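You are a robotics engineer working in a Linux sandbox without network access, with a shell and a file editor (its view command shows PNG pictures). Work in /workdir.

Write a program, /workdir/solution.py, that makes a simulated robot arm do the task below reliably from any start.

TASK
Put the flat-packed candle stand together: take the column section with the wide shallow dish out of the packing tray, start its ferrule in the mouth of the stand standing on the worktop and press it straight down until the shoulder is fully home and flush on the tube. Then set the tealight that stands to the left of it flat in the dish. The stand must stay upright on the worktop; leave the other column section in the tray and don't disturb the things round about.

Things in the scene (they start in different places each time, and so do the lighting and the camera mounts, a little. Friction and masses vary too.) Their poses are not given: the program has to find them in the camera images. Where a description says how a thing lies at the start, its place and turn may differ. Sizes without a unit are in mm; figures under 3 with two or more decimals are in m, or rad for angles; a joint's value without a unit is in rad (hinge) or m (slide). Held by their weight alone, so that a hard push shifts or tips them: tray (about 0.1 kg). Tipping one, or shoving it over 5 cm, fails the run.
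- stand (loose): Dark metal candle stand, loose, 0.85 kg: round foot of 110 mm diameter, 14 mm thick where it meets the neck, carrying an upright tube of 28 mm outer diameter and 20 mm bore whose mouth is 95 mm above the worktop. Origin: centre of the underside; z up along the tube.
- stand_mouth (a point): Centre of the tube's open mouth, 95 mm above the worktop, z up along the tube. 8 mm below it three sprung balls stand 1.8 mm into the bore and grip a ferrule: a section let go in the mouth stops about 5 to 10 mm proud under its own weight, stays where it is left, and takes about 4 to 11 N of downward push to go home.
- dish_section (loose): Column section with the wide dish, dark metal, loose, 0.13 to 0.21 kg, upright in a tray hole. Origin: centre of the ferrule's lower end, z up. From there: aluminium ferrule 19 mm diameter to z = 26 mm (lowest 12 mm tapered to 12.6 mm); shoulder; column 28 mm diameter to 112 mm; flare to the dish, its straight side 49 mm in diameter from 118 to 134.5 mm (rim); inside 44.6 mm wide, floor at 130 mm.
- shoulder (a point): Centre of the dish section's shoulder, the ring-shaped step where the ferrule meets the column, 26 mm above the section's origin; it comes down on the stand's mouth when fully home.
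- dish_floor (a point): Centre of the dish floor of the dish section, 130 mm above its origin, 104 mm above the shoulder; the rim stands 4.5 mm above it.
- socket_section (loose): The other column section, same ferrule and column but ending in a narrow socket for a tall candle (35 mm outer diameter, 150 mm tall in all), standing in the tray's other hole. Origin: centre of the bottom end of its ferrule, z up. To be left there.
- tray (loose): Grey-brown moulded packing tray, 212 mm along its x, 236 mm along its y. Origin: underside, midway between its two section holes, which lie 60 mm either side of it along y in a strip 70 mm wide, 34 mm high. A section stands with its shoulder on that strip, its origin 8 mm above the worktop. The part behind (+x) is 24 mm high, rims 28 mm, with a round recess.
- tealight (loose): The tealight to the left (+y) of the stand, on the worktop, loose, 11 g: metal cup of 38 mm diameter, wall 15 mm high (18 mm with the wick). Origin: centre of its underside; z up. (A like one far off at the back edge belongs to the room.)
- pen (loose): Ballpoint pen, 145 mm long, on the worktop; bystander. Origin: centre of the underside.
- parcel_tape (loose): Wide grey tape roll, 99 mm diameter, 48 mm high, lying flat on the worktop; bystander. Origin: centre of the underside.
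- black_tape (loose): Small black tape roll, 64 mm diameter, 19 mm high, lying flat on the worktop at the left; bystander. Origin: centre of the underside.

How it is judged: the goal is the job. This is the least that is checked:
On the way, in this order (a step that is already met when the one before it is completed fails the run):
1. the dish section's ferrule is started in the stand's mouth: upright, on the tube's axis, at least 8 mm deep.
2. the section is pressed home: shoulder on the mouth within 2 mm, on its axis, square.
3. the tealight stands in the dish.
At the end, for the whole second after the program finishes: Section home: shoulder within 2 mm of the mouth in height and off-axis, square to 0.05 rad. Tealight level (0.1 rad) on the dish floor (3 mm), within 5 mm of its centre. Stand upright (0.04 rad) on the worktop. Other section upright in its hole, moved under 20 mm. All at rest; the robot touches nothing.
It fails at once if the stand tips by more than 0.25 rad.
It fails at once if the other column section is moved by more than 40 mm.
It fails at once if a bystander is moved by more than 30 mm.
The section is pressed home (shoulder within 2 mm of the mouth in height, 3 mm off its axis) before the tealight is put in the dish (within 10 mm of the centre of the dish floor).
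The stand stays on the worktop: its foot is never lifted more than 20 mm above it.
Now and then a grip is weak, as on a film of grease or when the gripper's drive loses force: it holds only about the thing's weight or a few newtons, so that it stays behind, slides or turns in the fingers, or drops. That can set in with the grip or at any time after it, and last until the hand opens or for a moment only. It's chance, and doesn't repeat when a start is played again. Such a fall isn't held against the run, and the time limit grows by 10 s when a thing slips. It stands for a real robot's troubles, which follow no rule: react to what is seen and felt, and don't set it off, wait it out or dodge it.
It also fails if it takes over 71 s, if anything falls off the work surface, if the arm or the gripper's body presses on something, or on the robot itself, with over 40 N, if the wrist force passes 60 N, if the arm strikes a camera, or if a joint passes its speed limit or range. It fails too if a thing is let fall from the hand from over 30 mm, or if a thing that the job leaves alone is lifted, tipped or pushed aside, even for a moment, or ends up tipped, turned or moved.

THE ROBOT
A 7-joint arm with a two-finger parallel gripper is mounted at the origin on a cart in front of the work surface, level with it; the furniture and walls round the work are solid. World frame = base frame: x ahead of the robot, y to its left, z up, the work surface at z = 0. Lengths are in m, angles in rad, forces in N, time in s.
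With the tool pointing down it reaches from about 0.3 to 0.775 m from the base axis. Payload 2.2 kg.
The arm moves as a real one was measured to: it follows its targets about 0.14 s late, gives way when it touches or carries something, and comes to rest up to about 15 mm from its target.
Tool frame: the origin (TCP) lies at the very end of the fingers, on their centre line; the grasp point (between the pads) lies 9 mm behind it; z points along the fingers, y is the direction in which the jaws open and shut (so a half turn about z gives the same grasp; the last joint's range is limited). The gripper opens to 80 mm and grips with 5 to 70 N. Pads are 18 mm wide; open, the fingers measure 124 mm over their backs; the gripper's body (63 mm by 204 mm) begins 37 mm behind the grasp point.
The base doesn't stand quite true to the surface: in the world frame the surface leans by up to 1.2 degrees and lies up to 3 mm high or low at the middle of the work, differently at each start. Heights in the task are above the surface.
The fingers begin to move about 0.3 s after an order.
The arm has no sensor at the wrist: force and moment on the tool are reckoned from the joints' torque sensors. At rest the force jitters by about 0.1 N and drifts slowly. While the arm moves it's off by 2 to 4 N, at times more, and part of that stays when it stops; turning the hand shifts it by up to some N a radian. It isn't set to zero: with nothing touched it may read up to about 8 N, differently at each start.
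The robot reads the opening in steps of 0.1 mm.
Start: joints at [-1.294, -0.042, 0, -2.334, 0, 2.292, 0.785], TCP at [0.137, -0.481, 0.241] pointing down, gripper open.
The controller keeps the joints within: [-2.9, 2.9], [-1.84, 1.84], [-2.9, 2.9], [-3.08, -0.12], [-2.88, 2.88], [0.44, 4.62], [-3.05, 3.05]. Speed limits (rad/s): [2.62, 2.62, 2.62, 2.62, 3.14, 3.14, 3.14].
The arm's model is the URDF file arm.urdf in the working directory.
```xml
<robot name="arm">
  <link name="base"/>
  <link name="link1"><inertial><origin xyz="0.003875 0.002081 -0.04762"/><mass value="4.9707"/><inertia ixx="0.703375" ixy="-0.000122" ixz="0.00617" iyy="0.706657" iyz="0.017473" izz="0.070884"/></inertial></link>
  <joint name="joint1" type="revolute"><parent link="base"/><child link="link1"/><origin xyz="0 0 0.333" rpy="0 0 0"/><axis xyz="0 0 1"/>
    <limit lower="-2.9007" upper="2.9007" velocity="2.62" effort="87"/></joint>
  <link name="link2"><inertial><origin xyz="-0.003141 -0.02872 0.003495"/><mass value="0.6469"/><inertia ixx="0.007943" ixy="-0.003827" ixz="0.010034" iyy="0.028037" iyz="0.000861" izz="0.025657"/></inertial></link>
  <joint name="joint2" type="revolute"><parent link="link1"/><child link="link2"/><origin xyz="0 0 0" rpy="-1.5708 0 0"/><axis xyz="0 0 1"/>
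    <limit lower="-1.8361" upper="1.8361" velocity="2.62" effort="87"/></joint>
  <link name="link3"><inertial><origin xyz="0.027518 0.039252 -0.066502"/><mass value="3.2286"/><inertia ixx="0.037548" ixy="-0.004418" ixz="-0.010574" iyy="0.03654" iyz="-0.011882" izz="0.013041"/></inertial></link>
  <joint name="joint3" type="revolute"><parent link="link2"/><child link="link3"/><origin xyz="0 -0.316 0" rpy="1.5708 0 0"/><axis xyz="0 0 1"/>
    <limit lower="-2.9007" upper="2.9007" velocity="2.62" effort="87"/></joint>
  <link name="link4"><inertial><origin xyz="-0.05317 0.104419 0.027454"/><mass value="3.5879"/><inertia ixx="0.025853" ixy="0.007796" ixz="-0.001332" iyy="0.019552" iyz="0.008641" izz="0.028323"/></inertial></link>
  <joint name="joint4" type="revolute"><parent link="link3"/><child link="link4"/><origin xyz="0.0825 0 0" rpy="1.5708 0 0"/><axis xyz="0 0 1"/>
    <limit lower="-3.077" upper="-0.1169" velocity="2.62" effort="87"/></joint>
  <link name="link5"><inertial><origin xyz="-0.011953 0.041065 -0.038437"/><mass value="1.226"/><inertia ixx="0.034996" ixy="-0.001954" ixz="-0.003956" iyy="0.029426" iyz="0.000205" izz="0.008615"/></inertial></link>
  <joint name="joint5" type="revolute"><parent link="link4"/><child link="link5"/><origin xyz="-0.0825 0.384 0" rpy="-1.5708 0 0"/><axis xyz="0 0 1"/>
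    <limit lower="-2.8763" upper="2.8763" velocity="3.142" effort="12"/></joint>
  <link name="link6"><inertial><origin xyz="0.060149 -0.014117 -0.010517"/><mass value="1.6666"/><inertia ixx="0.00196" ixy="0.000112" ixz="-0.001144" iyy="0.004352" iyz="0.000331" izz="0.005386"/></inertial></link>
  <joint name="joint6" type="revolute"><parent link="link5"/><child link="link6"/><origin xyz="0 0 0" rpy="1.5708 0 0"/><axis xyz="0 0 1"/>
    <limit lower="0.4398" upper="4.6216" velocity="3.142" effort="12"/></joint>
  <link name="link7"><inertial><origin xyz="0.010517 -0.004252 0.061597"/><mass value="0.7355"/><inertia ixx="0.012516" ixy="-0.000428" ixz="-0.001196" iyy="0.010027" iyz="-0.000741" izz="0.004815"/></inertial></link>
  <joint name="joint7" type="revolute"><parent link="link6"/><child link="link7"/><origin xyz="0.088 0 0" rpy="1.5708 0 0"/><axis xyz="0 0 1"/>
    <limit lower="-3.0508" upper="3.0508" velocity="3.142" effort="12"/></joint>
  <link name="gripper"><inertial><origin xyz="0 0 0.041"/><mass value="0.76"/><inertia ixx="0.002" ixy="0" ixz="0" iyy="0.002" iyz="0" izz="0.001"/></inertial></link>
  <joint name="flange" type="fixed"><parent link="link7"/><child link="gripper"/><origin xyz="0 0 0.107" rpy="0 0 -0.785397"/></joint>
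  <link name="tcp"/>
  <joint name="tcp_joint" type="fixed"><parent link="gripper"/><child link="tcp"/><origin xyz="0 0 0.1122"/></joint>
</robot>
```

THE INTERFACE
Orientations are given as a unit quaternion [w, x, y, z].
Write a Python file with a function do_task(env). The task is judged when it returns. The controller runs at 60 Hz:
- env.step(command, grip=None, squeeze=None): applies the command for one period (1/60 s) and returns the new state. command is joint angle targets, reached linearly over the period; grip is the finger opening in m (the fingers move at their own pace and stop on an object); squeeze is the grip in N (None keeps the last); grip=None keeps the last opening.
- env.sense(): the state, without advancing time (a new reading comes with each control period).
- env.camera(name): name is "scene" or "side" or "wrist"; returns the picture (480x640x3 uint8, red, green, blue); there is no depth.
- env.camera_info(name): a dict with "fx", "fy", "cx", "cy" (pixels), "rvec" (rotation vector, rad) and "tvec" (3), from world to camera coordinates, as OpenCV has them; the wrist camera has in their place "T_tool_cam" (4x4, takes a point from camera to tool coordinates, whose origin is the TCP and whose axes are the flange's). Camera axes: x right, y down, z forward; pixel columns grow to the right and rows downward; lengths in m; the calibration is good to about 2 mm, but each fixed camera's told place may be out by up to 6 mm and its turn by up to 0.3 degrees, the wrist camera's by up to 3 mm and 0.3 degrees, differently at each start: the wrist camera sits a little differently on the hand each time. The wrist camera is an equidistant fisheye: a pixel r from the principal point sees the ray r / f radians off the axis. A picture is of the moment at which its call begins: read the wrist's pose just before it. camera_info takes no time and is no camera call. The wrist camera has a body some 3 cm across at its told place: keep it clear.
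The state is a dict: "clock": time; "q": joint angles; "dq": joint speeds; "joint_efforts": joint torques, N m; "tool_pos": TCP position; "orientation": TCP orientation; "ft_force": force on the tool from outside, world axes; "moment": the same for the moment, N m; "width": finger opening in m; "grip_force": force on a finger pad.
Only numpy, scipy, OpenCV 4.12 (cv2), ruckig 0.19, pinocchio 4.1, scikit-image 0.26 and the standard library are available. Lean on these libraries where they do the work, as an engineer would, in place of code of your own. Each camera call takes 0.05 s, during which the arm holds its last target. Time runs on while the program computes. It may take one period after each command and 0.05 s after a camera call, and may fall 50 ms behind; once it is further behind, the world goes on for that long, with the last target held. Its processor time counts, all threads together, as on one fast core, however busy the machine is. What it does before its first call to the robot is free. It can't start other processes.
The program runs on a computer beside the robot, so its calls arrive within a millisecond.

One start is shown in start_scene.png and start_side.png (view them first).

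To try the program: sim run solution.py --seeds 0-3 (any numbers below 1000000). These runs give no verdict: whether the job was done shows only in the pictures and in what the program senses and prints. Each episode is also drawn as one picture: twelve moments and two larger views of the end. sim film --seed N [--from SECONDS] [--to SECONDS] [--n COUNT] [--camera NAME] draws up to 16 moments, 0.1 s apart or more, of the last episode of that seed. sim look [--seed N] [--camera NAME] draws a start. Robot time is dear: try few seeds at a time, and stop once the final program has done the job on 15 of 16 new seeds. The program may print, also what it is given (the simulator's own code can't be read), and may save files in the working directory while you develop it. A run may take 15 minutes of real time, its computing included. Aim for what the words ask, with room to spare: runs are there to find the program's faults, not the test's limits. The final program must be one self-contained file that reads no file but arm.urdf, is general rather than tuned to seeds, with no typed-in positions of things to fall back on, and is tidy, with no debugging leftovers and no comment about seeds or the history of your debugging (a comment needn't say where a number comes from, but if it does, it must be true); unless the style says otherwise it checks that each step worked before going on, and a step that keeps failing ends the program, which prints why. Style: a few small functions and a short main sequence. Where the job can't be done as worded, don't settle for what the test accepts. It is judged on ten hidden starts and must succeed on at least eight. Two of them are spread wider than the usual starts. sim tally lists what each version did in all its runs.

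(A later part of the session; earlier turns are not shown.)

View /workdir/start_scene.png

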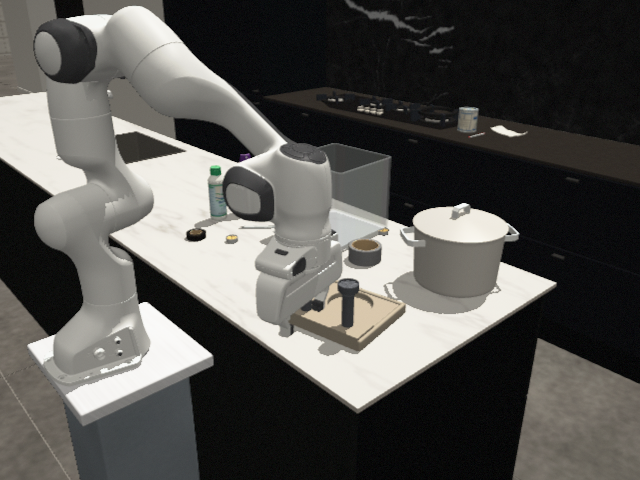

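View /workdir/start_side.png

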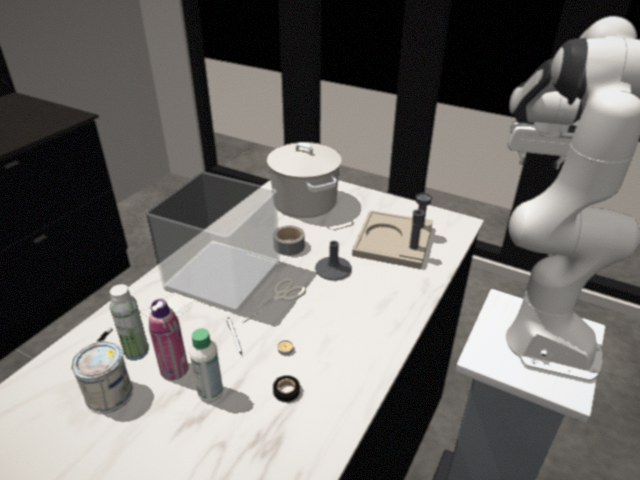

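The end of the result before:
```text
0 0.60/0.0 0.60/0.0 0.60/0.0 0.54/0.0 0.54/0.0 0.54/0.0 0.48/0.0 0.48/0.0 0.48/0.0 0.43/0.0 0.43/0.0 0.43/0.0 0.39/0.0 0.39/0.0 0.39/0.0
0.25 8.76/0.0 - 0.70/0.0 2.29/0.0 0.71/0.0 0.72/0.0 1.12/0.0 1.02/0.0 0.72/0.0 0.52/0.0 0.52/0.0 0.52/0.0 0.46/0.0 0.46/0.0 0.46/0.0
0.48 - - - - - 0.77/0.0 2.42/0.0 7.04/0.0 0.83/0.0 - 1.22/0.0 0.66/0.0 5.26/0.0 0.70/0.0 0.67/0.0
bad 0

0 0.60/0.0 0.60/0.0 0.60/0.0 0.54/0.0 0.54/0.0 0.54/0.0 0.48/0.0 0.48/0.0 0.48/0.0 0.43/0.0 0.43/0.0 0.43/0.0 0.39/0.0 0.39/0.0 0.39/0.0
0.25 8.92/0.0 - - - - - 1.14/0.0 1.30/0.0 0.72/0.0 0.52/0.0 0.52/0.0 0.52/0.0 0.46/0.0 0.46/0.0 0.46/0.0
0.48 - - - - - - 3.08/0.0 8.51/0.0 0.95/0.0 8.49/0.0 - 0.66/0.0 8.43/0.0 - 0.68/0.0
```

```bash
cd /workdir && cat -n solution.py
```

```bash
cd /workdir && diff old.py solution.py; cat off5.py; cat off6.py; cat ends.py; sim tally | tail -40
```

```text
     1	"""Assemble the candle stand: dish section into the stand's tube, then the tealight into the dish.
     2	
     3	The parts are found in one overview from the wrist camera and then measured by fitting their
     4	outlines to close views. Poses are 4x4 matrices; a part's frame has z along its axis.
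     5	"""
     6	from collections import namedtuple
     7	from contextlib import suppress
     8	from itertools import product
     9	
    10	import cv2
    11	import numpy as np
    12	import pinocchio as pin
    13	import ruckig
    14	from scipy import ndimage
    15	from scipy.optimize import least_squares
    16	from scipy.spatial.transform import Rotation
    17	from skimage.feature import peak_local_max
    18	
    19	cv2.setNumThreads(1)
    20	inv, norm = np.linalg.inv, np.linalg.norm
    21	
    22	DT = 1 / 60
    23	TRIES = 5
    24	MODEL = pin.buildModelFromUrdf("arm.urdf")
    25	DATA = MODEL.createData()
    26	TCP, FLANGE = MODEL.getFrameId("tcp"), MODEL.getFrameId("gripper")
    27	
    28	# An approximate model of the arm's errors, stiffness and friction.
    29	JOINT_OFFSET = np.array([0, -1.1, 5.3, 0.2, 2.8, 4.3, 3.0]) * 1e-3
    30	JOINT_STIFFNESS = np.diag([40, 30, 50, 25, 35, 25, 10.0])
    31	FLANGE_STIFFNESS = np.diag([400, 400, 400, 15, 15, 15.0])
    32	FRICTION = np.array([0.9, 1.2, 0.6, 0.8, 1.0, 0.42, 0.36])
    33	PUSH_STIFFNESS = 1200.0
    34	
    35	# Heights above each part's origin.
    36	MOUTH, SHOULDER, DISH_FLOOR, RIM, SOCKET_TOP, WAX = 0.095, 0.026, 0.130, 0.1345, 0.150, 0.012
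    37	IN_TRAY, HOME = 0.008, MOUTH - SHOULDER
    38	TRAVEL = 0.24  # fingertip height that clears the assembled stand
    39	
    40	View = namedtuple("View", "image tool")
    41	Part = namedtuple("Part", "pieces shade width grip_height squeeze", defaults=(0, 0, 0))
    42	
    43	
    44	class Failure(Exception):
    45	    """A step did not work."""
    46	
    47	
    48	# ---------------------------------------------------------------- geometry
    49	
    50	def frame(x=0.0, y=0.0, z=0.0, *turn):
    51	    """Pose from a shift and, optionally, a rotation vector."""
    52	    pose = np.eye(4)
    53	    pose[:3, 3] = x, y, z
    54	    if turn:
    55	        pose[:3, :3] = pin.exp3(np.array(turn, float))
    56	    return pose
    57	
    58	
    59	def downward(yaw=0.0, pitch=0.0):
    60	    """Tool pose that points down, turned by yaw and leaning out by pitch."""
    61	    return frame(0, 0, 0, *Rotation.from_euler("ZYX", [yaw, -pitch, np.pi]).as_rotvec())
    62	
    63	
    64	def apply(pose, points):
    65	    return points @ pose[:3, :3].T + pose[:3, 3]
    66	
    67	
    68	def lean(pose):
    69	    """Angle between a pose's z axis and its parent's."""
    70	    return np.arccos(min(1.0, pose[2, 2]))
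    71	
    72	
    73	def revolve(*profiles):
    74	    """Convex pieces of a turned part, as points; each profile lists (radius, height) in mm."""
    75	    angle = np.linspace(0, 2 * np.pi, 48, endpoint=False)
    76	    ring = np.c_[np.cos(angle), np.sin(angle), np.ones(48)] / 1000
    77	    return [np.vstack([ring * (r, r, z) for r, z in profile]) for profile in profiles]
    78	
    79	
    80	# A part's shade weighs red, green and blue so that the part comes out darker than its background.
    81	BLUE_GREY, YELLOW = (1, 0.2, -0.4), (-0.5, -0.5, 1)
    82	STAND = Part(revolve([(55, 0.5), (55, 6), (20, 14)], [(14, 14), (14, 95)]), BLUE_GREY)
    83	SECTION = Part(revolve([(14, 26), (14, 112)], [(14, 112), (24.4, 118), (24.4, 134.5)]),
    84	               BLUE_GREY, 0.049, 0.115, 60)
    85	TEALIGHT = Part(revolve([(17.9, 11.5)], [(18.3, 15)]), YELLOW, 0.038, 0.007, 20)  # wax, cup's mouth
    86	
    87	
    88	# ---------------------------------------------------------------- arm
    89	
    90	def tool_pose(q):
    91	    pin.framesForwardKinematics(MODEL, DATA, q)
    92	    return DATA.oMf[TCP].homogeneous
    93	
    94	
    95	def jacobian(q, link=TCP):
    96	    return pin.computeFrameJacobian(MODEL, DATA, q, link, pin.LOCAL_WORLD_ALIGNED)
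    97	
    98	
    99	def twist(start, goal):
   100	    return np.r_[goal[:3, 3] - start[:3, 3], pin.log3(goal[:3, :3] @ start[:3, :3].T)]
   101	
   102	
   103	def between(start, goal, share):
   104	    step = share * twist(start, goal)
   105	    pose = frame(0, 0, 0, *step[3:]) @ start
   106	    pose[:3, 3] = start[:3, 3] + step[:3]
   107	    return pose
   108	
   109	
   110	def solve_ik(goal, q):
   111	    """Joints for a pose close to that of q; while moving, the elbow is drawn upright."""
   112	    for _ in range(2):
   113	        J = jacobian(q)
   114	        J_inv = J.T @ inv(J @ J.T + 0.04 ** 2 * np.eye(6))  # damped against singular postures
   115	        step = J_inv @ twist(tool_pose(q), goal)
   116	        step /= max(1.0, 2 * norm(step))
   117	        upright = -norm(step) * q * [0, 0, 3, 0, 1, 0, 0]
   118	        q = q + step + upright - J_inv @ J @ upright
   119	    return q
   120	
   121	
   122	def joint_path(goal, q, steps):
   123	    """The joints along a straight move from q to goal."""
   124	    start, path = tool_pose(q), [q]
   125	    for share in np.linspace(0, 1, steps + 1)[1:]:
   126	        path.append(solve_ik(between(start, goal, share), path[-1]))
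   127	    return np.array(path)
   128	
   129	
   130	def reaches_goal(path, goal, margin):
   131	    """Whether a joint path ends at goal, clear of the joint limits and of a stretched elbow."""
   132	    slack = np.minimum(path - MODEL.lowerPositionLimit, MODEL.upperPositionLimit - path).min()
   133	    slack = min(slack, -0.6 - path[:, 3].max())
   134	    return slack > margin and norm(twist(tool_pose(path[-1]), goal)) < 0.01
   135	
   136	
   137	class Arm:
   138	    """Straight-line motion, with feedback that takes out the arm's lag, sag and friction."""
   139	
   140	    def __init__(self, env):
   141	        self.env, self.state = env, env.sense()
   142	        self.q, self.dq, self.integral = self.joints(), np.zeros(7), np.zeros(7)
   143	        self.opening, self.squeeze, self.load = 0.08, 20, None
   144	        self.views = []
   145	
   146	    def joints(self):
   147	        return self.state["q"] + JOINT_OFFSET
   148	
   149	    def pose(self):
   150	        return tool_pose(self.joints())
   151	
   152	    def target(self):
   153	        return tool_pose(self.q)
   154	
   155	    def step(self, goal, soft_axis=None, force=0.0):
   156	        """Track goal for one period; along soft_axis the hand acts as a spring preloaded by force."""
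   157	        q = solve_ik(goal, self.q)
   158	        dq, error = (q - self.q) / DT, self.q - self.joints()
   159	        command = q - JOINT_OFFSET + 0.11 * dq + 0.012 * (dq - self.dq) / DT  # lead against the lag
   160	        torque = np.zeros(7)
   161	        if soft_axis is not None:
   162	            J, axis = jacobian(q), np.r_[soft_axis, 0, 0, 0]
   163	            behind = axis @ J @ error
   164	            give = np.linalg.pinv(J) @ axis * behind
   165	            command, error = command - give, error - give
   166	            torque = J.T @ axis * (PUSH_STIFFNESS * behind + force)
   167	        torque += FRICTION * np.tanh((dq + 2 * error) / 0.008)
   168	        self.integral = np.clip(self.integral + 10 * DT * np.clip(error, -0.01, 0.01), -0.08, 0.08)
   169	        J = jacobian(q, FLANGE)
   170	        command += 1.6 * error + self.integral + 0.09 * (dq - self.state["dq"])
   171	        command += np.linalg.solve(JOINT_STIFFNESS + J.T @ FLANGE_STIFFNESS @ J, torque)
   172	        command = np.clip(command, MODEL.lowerPositionLimit + 0.01, MODEL.upperPositionLimit - 0.01)
   173	        self.q, self.dq = q, dq
   174	        self.state = self.env.step(command, grip=self.opening, squeeze=self.squeeze)
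   175	
   176	    def wait(self, seconds):
   177	        goal = self.target()
   178	        for _ in range(round(seconds / DT)):
   179	            self.step(goal)
   180	
   181	    def move(self, goal, speed=0.45, settle=0.15):
   182	        """Go straight to goal, more slowly if a joint would pass two thirds of its top speed."""
   183	        start = self.target()
   184	        way = twist(start, goal)
   185	        length = max(norm(way[:3]), 0.3 * norm(way[3:]), 1e-4)
   186	        joints = joint_path(goal, self.q, 10)
   187	        if not reaches_goal(joints, goal, 0.02):
   188	            raise Failure("a pose is out of the arm's reach")
   189	        least_time = 10 * np.max(abs(np.diff(joints, axis=0)) / MODEL.velocityLimit)
   190	        request, path = ruckig.InputParameter(1), ruckig.Trajectory(1)
   191	        request.target_position = [length]
   192	        request.max_velocity = [min(speed, 0.66 * length / (least_time + 1e-6))]
   193	        request.max_acceleration, request.max_jerk = [2.2 * speed], [10 * speed]
   194	        ruckig.Ruckig(1).calculate(request, path)
   195	        for t in np.arange(DT, path.duration + DT + settle, DT):
   196	            self.step(between(start, goal, path.at_time(min(t, path.duration))[0][0] / length))
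   197	        self.check_load()
   198	
   199	    def push(self, axis, reach, force, speed):
   200	        """Advance along axis until force, or a hard push from the side, resists; tell if it did."""
   201	        start, forces, resisted = self.target(), [], False
   202	        for t in np.arange(0, (reach + force / PUSH_STIFFNESS + 0.01) / speed, DT):
   203	            travel = speed * (t - 0.06 * np.tanh(t / 0.06))
   204	            self.step(frame(*axis * travel) @ start, axis)
   205	            forces.append(self.state["ft_force"])
   206	            if len(forces) > 20:
   207	                felt = np.mean(forces[-4:], axis=0) - np.median(forces[8:20], axis=0)
   208	                resisted = bool(-axis @ felt > force or norm(np.cross(axis, felt)) > 10)
   209	            reached = axis @ twist(start, self.pose())[:3]
   210	            if resisted or reached > reach or self.state["width"] < 0.02:
   211	                break
   212	        stop = frame(*axis * reached) @ start
   213	        self.q, self.dq = solve_ik(stop, self.q), np.zeros(7)
   214	        for preload in np.linspace(PUSH_STIFFNESS * (travel - reached), 1.0, 15 * resisted):
   215	            self.step(stop, axis, preload)
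   216	        self.check_load()
   217	        return resisted
   218	
   219	    def fingers(self, opening):
   220	        """Move the fingers and wait until they have stopped."""
   221	        self.opening = opening
   222	        self.wait(0.4)
   223	        for _ in range(20):
   224	            width = self.state["width"]
   225	            self.wait(0.07)
   226	            if abs(self.state["width"] - width) < 0.0003:
   227	                break
   228	
   229	    def grip(self, part):
   230	        self.squeeze, self.load = part.squeeze, part
   231	        self.fingers(0.0)
   232	        if abs(self.state["width"] - part.width) > 0.005:
   233	            self.release()
   234	            raise Failure("the fingers did not close on the part")
   235	
   236	    def release(self):
   237	        part, self.load = self.load, None
   238	        self.fingers(part.width + 0.024)
   239	
   240	    def check_load(self):
   241	        """If the fingers have shut on nothing, get them clear and report the loss."""
   242	        if self.load and self.state["width"] < self.load.width - 0.006:
   243	            self.fingers(0.0)
   244	            if self.state["width"] < 0.008:
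   245	                self.load = None
   246	                self.rise(TRAVEL)
   247	                self.opening = 0.08
   248	                raise Failure("the part slipped out of the fingers")
   249	
   250	    def rise(self, height):
   251	        self.move(frame(z=max(0.0, height - self.target()[2, 3])) @ self.target(), settle=0)
   252	
   253	    def look(self):
   254	        self.state = self.env.sense()
   255	        self.views.append(View(self.env.camera("wrist").astype(np.float32), self.pose()))
   256	        return self.views[-1]
   257	
   258	
   259	# ---------------------------------------------------------------- measuring by outlines
   260	
   261	NARROW, WIDE = (4, 3, 2, 2), (16, 10, 6, 3, 2, 2)  # pixels searched for an edge, round by round
   262	
   263	
   264	class Camera:
   265	    """The fisheye on the wrist."""
   266	
   267	    def __init__(self, info):
   268	        self.focal, self.centre = np.array([info["fx"], info["fy"]]), np.array([info["cx"], info["cy"]])
   269	        self.mount = np.array(info["T_tool_cam"])
   270	        self.hidden = np.zeros((480, 640), np.uint8)  # where the gripper is in the picture
   271	        self.hidden[330:, :240] = self.hidden[330:, 380:] = self.hidden[430:] = 1
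   272	
   273	    def project(self, pose, points):
   274	        """Pixels of points given in a frame whose pose in the camera's frame is known."""
   275	        p = apply(pose, points)
   276	        r = np.hypot(p[..., 0], p[..., 1]) + 1e-9
   277	        return self.centre + self.focal * p[..., :2] * (np.arctan2(r, p[..., 2]) / r)[..., None]
   278	
   279	    def pixels(self, view, points):
   280	        return self.project(inv(view.tool @ self.mount).astype(np.float32), points)
   281	
   282	    def aimed(self, x, y, z, yaw, pitch):
   283	        """Tool pose that puts the camera at a point."""
   284	        pose = downward(yaw, pitch)
   285	        return frame(*((x, y, z) - apply(pose, self.mount[:3, 3]))) @ pose
   286	
   287	
   288	def sample(image, pixels):
   289	    return cv2.remap(image, pixels.astype(np.float32), None, cv2.INTER_LINEAR)
   290	
   291	
   292	def outline(camera, part, pose):
   293	    """Points of the part on its visible outline, with their outward normals in the picture."""
   294	    points, normals, cover = [], [], np.zeros_like(camera.hidden)
   295	    for piece in part.pieces:
   296	        pixels = camera.project(pose, piece)
   297	        hull = cv2.convexHull(pixels.astype(np.float32), returnPoints=False)[:, 0]
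   298	        cover += cv2.fillPoly(np.zeros_like(cover), [np.round(pixels[hull]).astype(np.int32)], 1)
   299	        hull = np.r_[hull, hull[0]]
   300	        arc = np.r_[0, np.cumsum(norm(np.diff(pixels[hull], axis=0), axis=1))]
   301	        stations = np.arange(0, arc[-1], 4.0) + [[-1], [0], [1]]
   302	        before, at, after = np.dstack([np.interp(stations, arc, c, period=arc[-1]) for c in piece[hull].T])
   303	        tangent = camera.project(pose, after) - camera.project(pose, before)
   304	        points.append(at)
   305	        normals.append(tangent[:, ::-1] * (1, -1) / (norm(tangent, axis=1, keepdims=True) + 1e-9))
   306	    points, normals = np.vstack(points), np.vstack(normals)
   307	    pixels = camera.project(pose, points)
   308	
   309	    def beside(mask, outward):
   310	        return ndimage.map_coordinates(mask, (pixels + outward * normals).T[::-1], order=0, cval=9)
< truncated lines 311-509 >
... -0.02, 0.58, 0, 0.35)
   510	
   511	    def survey(self):
   512	        """Find the parts; fit them, the worktop's lean and the camera's mount to several views."""
   513	        camera = self.camera
   514	        view = self.look_over()
   515	        stand, tealight = find_stand(camera, view), find_tealight(camera, view)
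   516	        dish, self.socket = find_sections(camera, view)
   517	        sightings = [(STAND, view), (SECTION, view), (TEALIGHT, view),
   518	                     (STAND, self.look_from(*stand + (0.02, 0.04), 0.33, 1.0, 0.05)),
   519	                     (SECTION, self.look_from(*dish + (0.0, 0.01), 0.34, 0.9, 0.35)),
   520	                     (SECTION, self.look_from(*dish + (0.074, -0.008), 0.28, 0, 0))]
   521	
   522	        def model(x):
   523	            """Camera mount, worktop, stand, section and tealight for the corrections x."""
   524	            surface = frame(0.5, 0, *x[6:9], 0) @ frame(-0.5)
   525	            return (camera.mount @ frame(*x[:6]), surface, surface @ frame(*stand + x[9:11]),
   526	                    surface @ frame(*dish + x[11:13], IN_TRAY), surface @ frame(*tealight + x[13:15]))
   527	
   528	        def poses_of(x):
   529	            mount, _, *parts = model(x)
   530	            return [inv(view.tool @ mount) @ parts[i] for i, (_, view) in zip((0, 1, 2, 0, 1, 1), sightings)]
   531	
   532	        spread = np.array([0.002] * 3 + [0.003] * 3 + [0.004, 0.012, 0.012] + [0.02] * 6)
   533	        x, match = fit(camera, sightings, poses_of, spread)
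   534	        if min(match[3], max(match[4:])) < 0.6:
   535	            raise Failure("the close views do not match the parts' shapes")
   536	        camera.mount, self.surface, self.stand, self.section, self.tealight = model(x)
   537	
   538	    def roomiest(self, grasps, costs, approach):
   539	        """Which tool pose, come down to from approach above it, has most room for its own cost."""
   540	        points, ruled_out = [], []
   541	        for grasp in grasps:
   542	            over = joint_path(frame(z=approach) @ grasp, self.arm.q, 6)
   543	            path = np.vstack([over, joint_path(grasp, over[-1], 3)])
   544	            points.append(hull_points(path[-1], self.arm.opening))
   545	            ruled_out.append(not reaches_goal(path, grasp, 0.12))
   546	        points = np.array(points)
   547	        costs = costs + clutter(self.camera, self.arm.views, points).sum(axis=1)
   548	        ruled_out = np.array(ruled_out) | (apply(inv(self.surface), points)[..., 2].min(axis=1) < 0)
   549	        posts = ((self.stand[:2, 3], *self.stand_size), (self.socket, 0.018, IN_TRAY + SOCKET_TOP),
   550	                 ((0, 0), 0.11, 0.45))  # the last is the robot's own base
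   551	        for place, radius, top in posts:
   552	            gap = np.maximum(norm(points[..., :2] - place, axis=2) - radius, points[..., 2] - top)
   553	            costs += np.sum(np.maximum(0, 2.5 - gap / 0.01) ** 2, axis=1)
   554	            ruled_out |= gap.min(axis=1) < 0
   555	        if ruled_out.all():
   556	            raise Failure("there is no room for the hand")
   557	        return np.argmin(np.where(ruled_out, np.inf, costs))
   558	
   559	    def pick(self, part, pose, grasp):
   560	        """Go to the grasp, given in the frame of the part at pose, and grip it."""
   561	        self.arm.move(pose @ grasp, speed=0.07, settle=0)
   562	        self.arm.grip(part)
   563	        self.held = inv(self.arm.pose()) @ pose
   564	
   565	    def measure_held(self, view, slides):
   566	        """Measure how the part sits in the fingers; it may have slid down since it was gripped."""
   567	        guesses = [view.tool @ self.held @ frame(z=-slide) for slide in slides]
   568	        pose = measure(self.camera, [view], self.arm.load, guesses, (0.002, 0.002, 0.004), 0.04)
   569	        self.held = inv(view.tool) @ pose
   570	
   571	    def carry(self, goal):
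   572	        """Move the hanging section to goal, round the socket section if that is in the way."""
   573	        start = self.arm.target()
   574	        way = (goal - start)[:2, 3]
   575	        share = np.clip((self.socket - start[:2, 3]) @ way / (way @ way + 1e-9), 0, 1)
   576	        gap = start[:2, 3] + share * way - self.socket
   577	        if norm(gap) < 0.055:
   578	            self.arm.move(frame(*gap * (0.065 / norm(gap) - 1)) @ between(start, goal, share), settle=0)
   579	        self.arm.move(goal)
   580	
   581	    def fetch_section(self):
   582	        """Lift the section out of the tray; if the grip feels weak, put it back for a fresh one."""
   583	        arm, up = self.arm, self.surface[:3, 2]
   584	        self.pick(SECTION, self.section, top_grasp(SECTION))
   585	        grasp = arm.target()
   586	        arm.move(frame(*0.118 * up) @ grasp, speed=0.25, settle=0)
   587	        if arm.state["grip_force"] < SECTION.squeeze / 4:
   588	            arm.move(frame(*0.05 * up) @ grasp, speed=0.15)
   589	            arm.push(-up, 0.05, force=4, speed=0.04)
   590	            arm.release()
   591	            raise Failure("the grip is weak")
   592	
   593	    def fetch_fallen_section(self):
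   594	        """Lift the lying section by its dish, the hand slanting towards its axis if there is room."""
   595	        arm = self.arm
   596	        arm.opening = SECTION.width + 0.014
   597	        level = np.arctan2(self.section[2, 1], self.section[2, 0])  # the turn that levels the jaws
   598	        pose = self.section @ frame(0, 0, 0, 0, 0, level)
   599	        grasps = np.array([frame(0, 0, 0.126, 0, slant, 0) @ downward(flip) @ frame(z=0.009)
   600	                           for slant, flip in self.slants])
   601	        hides_column = grasps[:, 2, 0] > 0  # from the camera
   602	        choice = self.roomiest(pose @ grasps, 6 * np.array(self.slants)[:, 0] + 3 * hides_column, TRAVEL)
   603	        arm.move(frame(z=TRAVEL) @ pose @ grasps[choice], speed=0.35)
   604	        if arm.push(np.array([0, 0, -1.0]), TRAVEL - 0.004, force=8, speed=0.08):
   605	            del self.slants[choice]
   606	            raise Failure("something is in the hand's way")
   607	        self.pick(SECTION, pose, grasps[choice])
   608	        arm.move(frame(z=TRAVEL) @ arm.target(), speed=0.35)
   609	
   610	    def turn_upright(self):
   611	        """Swing the section upright high over the stand, with the hand on the side that has room."""
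   612	        arm = self.arm
   613	        with suppress(Failure):  # against a dark background the estimate from the grasp stands
   614	            self.measure_held(arm.look(), [0])
   615	        hands = np.array([frame(0, 0, 0, 0, 0, yaw) for yaw in np.arange(0, 2 * np.pi, 0.4)]) @ inv(self.held)
   616	        swings = np.array([norm(twist(arm.target(), hand)[3:]) for hand in hands])
   617	        self.held = inv(hands[self.roomiest(self.stand @ frame(z=HOME) @ hands, swings, 0.1)])
   618	        arm.move(self.stand @ frame(z=HOME + 0.1) @ inv(self.held), speed=0.3, settle=0)
   619	
   620	    def start_ferrule(self):
   621	        """Bring the section over the stand and start its ferrule in the mouth."""
   622	        arm, above = self.arm, self.stand @ frame(z=MOUTH + 0.028)
   623	        if arm.load is None:
   624	            if lean(self.section) > 0.8:
   625	                self.fetch_fallen_section()
   626	            elif norm((self.section - self.stand)[:2, 3]) > 0.02:
   627	                self.fetch_section()
   628	            else:
   629	                return  # it has dropped into the mouth
   630	        if lean(arm.pose() @ self.held) > 0.5:
   631	            self.turn_upright()
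   632	        self.carry(above @ frame(-0.04) @ inv(self.held))
   633	        view = arm.look()
   634	        with suppress(Failure):  # a leaning hand sees little; the earlier measurements then stand
   635	            self.measure_held(view, (0, 0.005, 0.01, 0.015))
   636	            self.stand = measure(self.camera, [view], STAND, [self.stand], (0.004, 0.004, 1e-4), 1e-4)
   637	        arm.move(self.stand @ frame(z=MOUTH + 0.025) @ inv(self.held), speed=0.12)
   638	        arm.push(-self.surface[:3, 2], 0.025 + 0.011, force=6, speed=0.03)
   639	        depth = MOUTH - (inv(self.stand) @ arm.pose() @ self.held)[2, 3]
   640	        if depth < 0.004:
   641	            arm.move(frame(z=0.04) @ arm.target(), speed=0.1)
   642	            raise Failure("the ferrule does not enter the mouth")
   643	
   644	    def locate_section(self, guesses):
   645	        """Measure the upright section from above."""
   646	        self.arm.move(frame(z=RIM + 0.04) @ guesses[0] @ downward(), speed=0.3)
   647	        self.section = measure(self.camera, [self.arm.look()], SECTION, guesses)
   648	
   649	    def refind_section(self):
   650	        """If the section has left the hand, find it in the tray, in the stand or lying."""
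   651	        if self.arm.load:
   652	            return
   653	        camera, view = self.camera, self.look_over()
   654	        in_stand = [self.stand @ frame(z=HOME + proud) for proud in (0.007, 0)]
   655	        with suppress(Failure):
   656	            place = find_sections(camera, view)[0]
   657	            return self.locate_section([self.standing(place, IN_TRAY)])
   658	        with suppress(Failure):
   659	            measure(camera, [view], SECTION, in_stand, (0.002, 0.002, 0.002))
   660	            return self.locate_section(in_stand)
   661	        guesses = self.surface @ find_fallen(camera, self.arm.views[0], view)
   662	        rough = measure(camera, [view], SECTION, guesses, (0.01, 0.01, 0.01), 0.1)
   663	        x, y, _ = apply(rough, np.array([0, 0, 0.09]))
   664	        x = np.clip(x, 0.37, 0.68)  # keeps both viewpoints within reach
   665	        views = [self.look_from(x + dx, y + dy, 0.34, 0, 0.15) for dx, dy in ((0.07, 0.05), (0, -0.05))]
   666	        guesses = [rough @ frame(0, 0, 0.1, 0, tilt, 0) @ frame(z=-0.1) for tilt in (0, 0.2, -0.2)]
   667	        self.section = measure(camera, views, SECTION, guesses, (0.01, 0.01, 0.01), 0.2)
   668	
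   669	    def press_home(self):
   670	        """Press the section down, let go and see whether the shoulder is on the tube."""
   671	        arm, home = self.arm, self.stand @ frame(z=HOME)
   672	        self.stand_size = (0.025, HOME + RIM)
   673	        if arm.load is None:
   674	            self.pick(SECTION, self.section, top_grasp(SECTION))
   675	        stopped = False
   676	        with suppress(Failure):  # a section that leaves the fingers now stays in the tube
   677	            stopped = arm.push(-self.surface[:3, 2], 0.026, force=20, speed=0.02)
   678	            arm.release()
   679	        arm.rise(home[2, 3] + RIM + 0.04)
   680	        self.section = home
   681	        self.locate_section([home @ frame(z=proud) for proud in (0, 0.005, 0.01)])
   682	        proud = (inv(home) @ self.section)[2, 3]
   683	        if not stopped or proud > 0.0015:
   684	            raise Failure(f"the section is not pressed home ({proud * 1000:.1f} mm proud)")
   685	
   686	    def fetch_tealight(self):
   687	        """Lift the tealight, with the hand turned and leaning to where there is room."""
   688	        arm = self.arm
   689	        clear = max(TRAVEL - self.tealight[2, 3], 0.05)
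   690	        arm.opening = TEALIGHT.width + 0.02
   691	        arm.move(frame(z=clear) @ self.tealight @ downward())
   692	        self.tealight = measure(self.camera, [arm.look()], TEALIGHT, [self.tealight])
   693	        yaw, pitch, _ = lattice(np.arange(-1.6, 2.5, 0.2), (-0.25, 0, 0.25), 0).T
   694	        grasps = np.array([top_grasp(TEALIGHT, *turn) for turn in zip(yaw, pitch)])
   695	        grasp = grasps[self.roomiest(self.tealight @ grasps, 0.3 * abs(yaw) + 5 * abs(pitch), clear)]
   696	        arm.move(frame(z=clear) @ self.tealight @ grasp, settle=0)
   697	        arm.move(frame(z=0.04) @ self.tealight @ grasp, speed=0.3)
   698	        self.tealight = measure(self.camera, [arm.look()], TEALIGHT, [self.tealight])
   699	        self.pick(TEALIGHT, self.tealight, grasp)
   700	        arm.rise(TRAVEL)
   701	
   702	    def tealight_is_set(self):
   703	        off = inv(self.section @ frame(z=DISH_FLOOR)) @ self.tealight
   704	        return norm(off[:2, 3]) < 0.0042 and abs(off[2, 3]) < 0.002 and lean(off) < 0.07
   705	
   706	    def set_tealight(self):
   707	        """Carry the tealight to the dish, set it down and see whether it lies flat."""
   708	        arm, floor = self.arm, self.section @ frame(z=DISH_FLOOR)
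   709	        if self.tealight_is_set():
   710	            return
   711	        if arm.load is None:
   712	            self.fetch_tealight()
   713	        arm.move(floor @ frame(z=0.022) @ inv(self.held))
   714	        self.measure_held(arm.look(), (0, 0.004))
   715	        arm.move(floor @ frame(z=0.011) @ inv(self.held), speed=0.05)
   716	        arm.push(-self.surface[:3, 2], 0.011 + 0.002, force=2.5, speed=0.015)
   717	        arm.release()
   718	        arm.move(frame(z=0.045) @ arm.target(), speed=0.15)
   719	        self.tealight = measure(self.camera, [arm.look()], TEALIGHT, [floor], tilt=0.1)
   720	        if not self.tealight_is_set():
   721	            raise Failure("the tealight is not flat in the dish")
   722	
   723	    def refind_tealight(self):
   724	        """If the tealight has left the hand, find it on the dish or else on the worktop."""
   725	        if self.arm.load:
   726	            return
   727	        floor = self.section @ frame(z=DISH_FLOOR)
   728	        view = self.look_over()
   729	        try:
   730	            on_dish = measure(self.camera, [view], TEALIGHT, [floor], tilt=0.05)
   731	        except Failure:
   732	            self.tealight = self.standing(find_tealight(self.camera, view))
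   733	            return
   734	        self.arm.move(floor @ frame(z=0.055) @ downward(), speed=0.3)
   735	        self.tealight = measure(self.camera, [self.arm.look()], TEALIGHT, [floor, on_dish], tilt=0.1)
   736	
   737	
   738	def attempt(step, recover=None):
   739	    """Run a step until it works, calling recover before each further try."""
   740	    for tries in range(TRIES):
   741	        try:
   742	            if tries and recover:
   743	                recover()
   744	            return step()
   745	        except Failure as why:
   746	            print(f"{step.__name__}: {why}")
   747	    raise Failure(f"{step.__name__} failed {TRIES} times")
   748	
   749	
   750	def do_task(env):
   751	    job = Job(env)
   752	    try:
   753	        attempt(job.survey)
   754	        attempt(job.start_ferrule, job.refind_section)
   755	        attempt(job.press_home)
   756	        attempt(job.set_tealight, job.refind_tealight)
   757	        print("Done: the section is home and the tealight stands in the dish.")
   758	    except Failure as why:
   759	        print("Giving up:", why)
```

```text
114c114
<         J_inv = np.linalg.pinv(J, 1e-3)
---
>         J_inv = J.T @ inv(J @ J.T + 0.04 ** 2 * np.eye(6))  # damped against singular postures
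200c200
<         """Advance along axis until the given force resists; tell whether it did within reach."""
---
>         """Advance along axis until force, or a hard push from the side, resists; tell if it did."""
205,206c205,208
<             forces.append(-axis @ self.state["ft_force"])
<             resisted = len(forces) > 20 and np.mean(forces[-4:]) - np.median(forces[8:20]) > force
---
>             forces.append(self.state["ft_force"])
>             if len(forces) > 20:
>                 felt = np.mean(forces[-4:], axis=0) - np.median(forces[8:20], axis=0)
>                 resisted = bool(-axis @ felt > force or norm(np.cross(axis, felt)) > 10)
636c638,640
<         if arm.push(-self.surface[:3, 2], 0.025 + 0.011, force=6, speed=0.03):
---
>         arm.push(-self.surface[:3, 2], 0.025 + 0.011, force=6, speed=0.03)
>         depth = MOUTH - (inv(self.stand) @ arm.pose() @ self.held)[2, 3]
>         if depth < 0.004:
673c677
<             stopped = arm.push(-self.surface[:3, 2], 0.02, force=20, speed=0.02)
---
>             stopped = arm.push(-self.surface[:3, 2], 0.026, force=20, speed=0.02)
# reachability of the normal sequence over a far wider spread of layouts than any seen
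import numpy as np,pickle,glob
from solution import *
d=pickle.load(open('data/r_536_26.pkl','rb'))[0];c=Camera(d['info']);rng=np.random.default_rng(0);bad=0
for n in range(400):
    st=rng.uniform((.35,-.18),(.7,.22));di=rng.uniform((.31,-.5),(.6,-.05));te=rng.uniform((.32,.08),(.66,.47))
    if max(map(norm,(st,di,te)))>.76:continue
    q=np.array([-1.294,-.042,0,-2.334,0,2.292,.785]);D=downward()
    seq=[c.aimed(.41,-.02,.58,0,.35),c.aimed(*st+(.02,.04),.33,1,.05),c.aimed(*di+(0,.01),.34,.9,.35),c.aimed(*di+(.074,-.008),.28,0,0),frame(*di,.123)@D,frame(*di,.241)@D,frame(*st-(.04,0),.238)@D,frame(*st,.184)@D,frame(*st,.24)@D,frame(*te,.24)@D,frame(*te,.007)@D,frame(*te,.24)@D,frame(*st,.23)@D]
    for i,g in enumerate(seq):
        p=joint_path(g,q,10)
        if not reaches_goal(p,g,.02):print(i,st.round(2),di.round(2),te.round(2),p[-1].round(2));bad+=1;break
        q=p[-1]
print('bad',bad)
import numpy as np,sys,importlib
S=importlib.import_module(sys.argv[1]);globals().update(vars(S))
from surr import Plant
np.set_printoptions(precision=2,suppress=True,linewidth=200)
class Env:
    def __init__(s,q,x):s.P=Plant(q,x);s.peak=0
    def sense(s):return dict(q=s.P.q-JOINT_OFFSET,dq=s.P.v,width=.08,ft_force=np.zeros(3))
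    def step(s,c,**k):s.P.step(c+JOINT_OFFSET);s.peak=max(s.peak,max(abs(s.P.v)/MODEL.velocityLimit));return s.sense()
q0=np.array([0,0,0,-2.2,0,2.2,.785]);x=np.load('data/x.npy')
for pitch in(0,.25,.48):
  o=[]
  for r in(.35,.38,.42,.46,.5):
    for yaw in(0,.1,.4):
      G=frame(r,0,.01)@frame(0,0,0,.02,0,0)@downward(yaw,pitch)
      q=joint_path(frame(z=.24)@G,q0,20)[-1];e=Env(q,x);a=Arm(e);a.wait(.2)
      try:a.move(frame(z=.04)@G,speed=.3);a.move(G,speed=.07);err=norm(twist(a.target(),G));a.move(frame(z=.24)@G);o.append(f'{e.peak:.2f}/{err*1e3:.1f}')
      except Failure:o.append('-')
  print(pitch,*o)
import cv2,sys,glob,numpy as np
im=[cv2.resize(cv2.imread(sorted(glob.glob(f'pics/film_*_{s}.png'))[-1])[675:],None,fx=.8,fy=.8,interpolation=cv2.INTER_AREA) for s in range(int(sys.argv[1]),int(sys.argv[2])+1)]
cv2.imwrite('m.png',np.vstack([np.hstack(im[i:i+2]) for i in range(0,len(im),2)]))
versions 1-10: 57 runs
version 11, drop.py: 6 runs, on seeds 21-26; peak wrist force 23 N, highest fall 14 mm, largest shift of a thing to be left alone 0 mm
version 12, drop.py: 10 runs, on seeds 25-34; peak wrist force 44 N, highest fall 186 mm, largest shift of a thing to be left alone 0 mm
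version 13, drop.py: 4 runs, on seeds 31-32,35-36; peak wrist force 21 N, highest fall 1188 mm, largest shift of a thing to be left alone 5 mm
version 14, drop.py: 1 runs, on seeds 35; peak wrist force 6 N, highest fall 62 mm, largest shift of a thing to be left alone 0 mm
version 15, lean.py: 2 runs, on seeds 11,23; peak wrist force 22 N, highest fall 0 mm, largest shift of a thing to be left alone 0 mm
version 16, drop.py: 1 runs, on seeds 35; peak wrist force 3 N, highest fall 63 mm, largest shift of a thing to be left alone 0 mm
version 17, solution.py: 8 runs, on seeds 1000-1007; peak wrist force 22 N, highest fall 0 mm, largest shift of a thing to be left alone 0 mm
version 18, drop.py: 2 runs, on seeds 37-38; peak wrist force 21 N, highest fall 104 mm, largest shift of a thing to be left alone 0 mm
version 19, drop.py: 1 runs, on seeds 33; peak wrist force 3 N, highest fall 86 mm, largest shift of a thing to be left alone 0 mm
version 20, solution.py: 8 runs, on seeds 2000-2007; peak wrist force 21 N, highest fall 0 mm, largest shift of a thing to be left alone 0 mm
version 21, drop.py: 2 runs, on seeds 18,20; peak wrist force 3 N, highest fall 91 mm, largest shift of a thing to be left alone 0 mm
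version 22, drop.py: 2 runs, on seeds 18,20; peak wrist force 9 N, highest fall 91 mm, largest shift of a thing to be left alone 0 mm
The program as it stands hasn't run.
```

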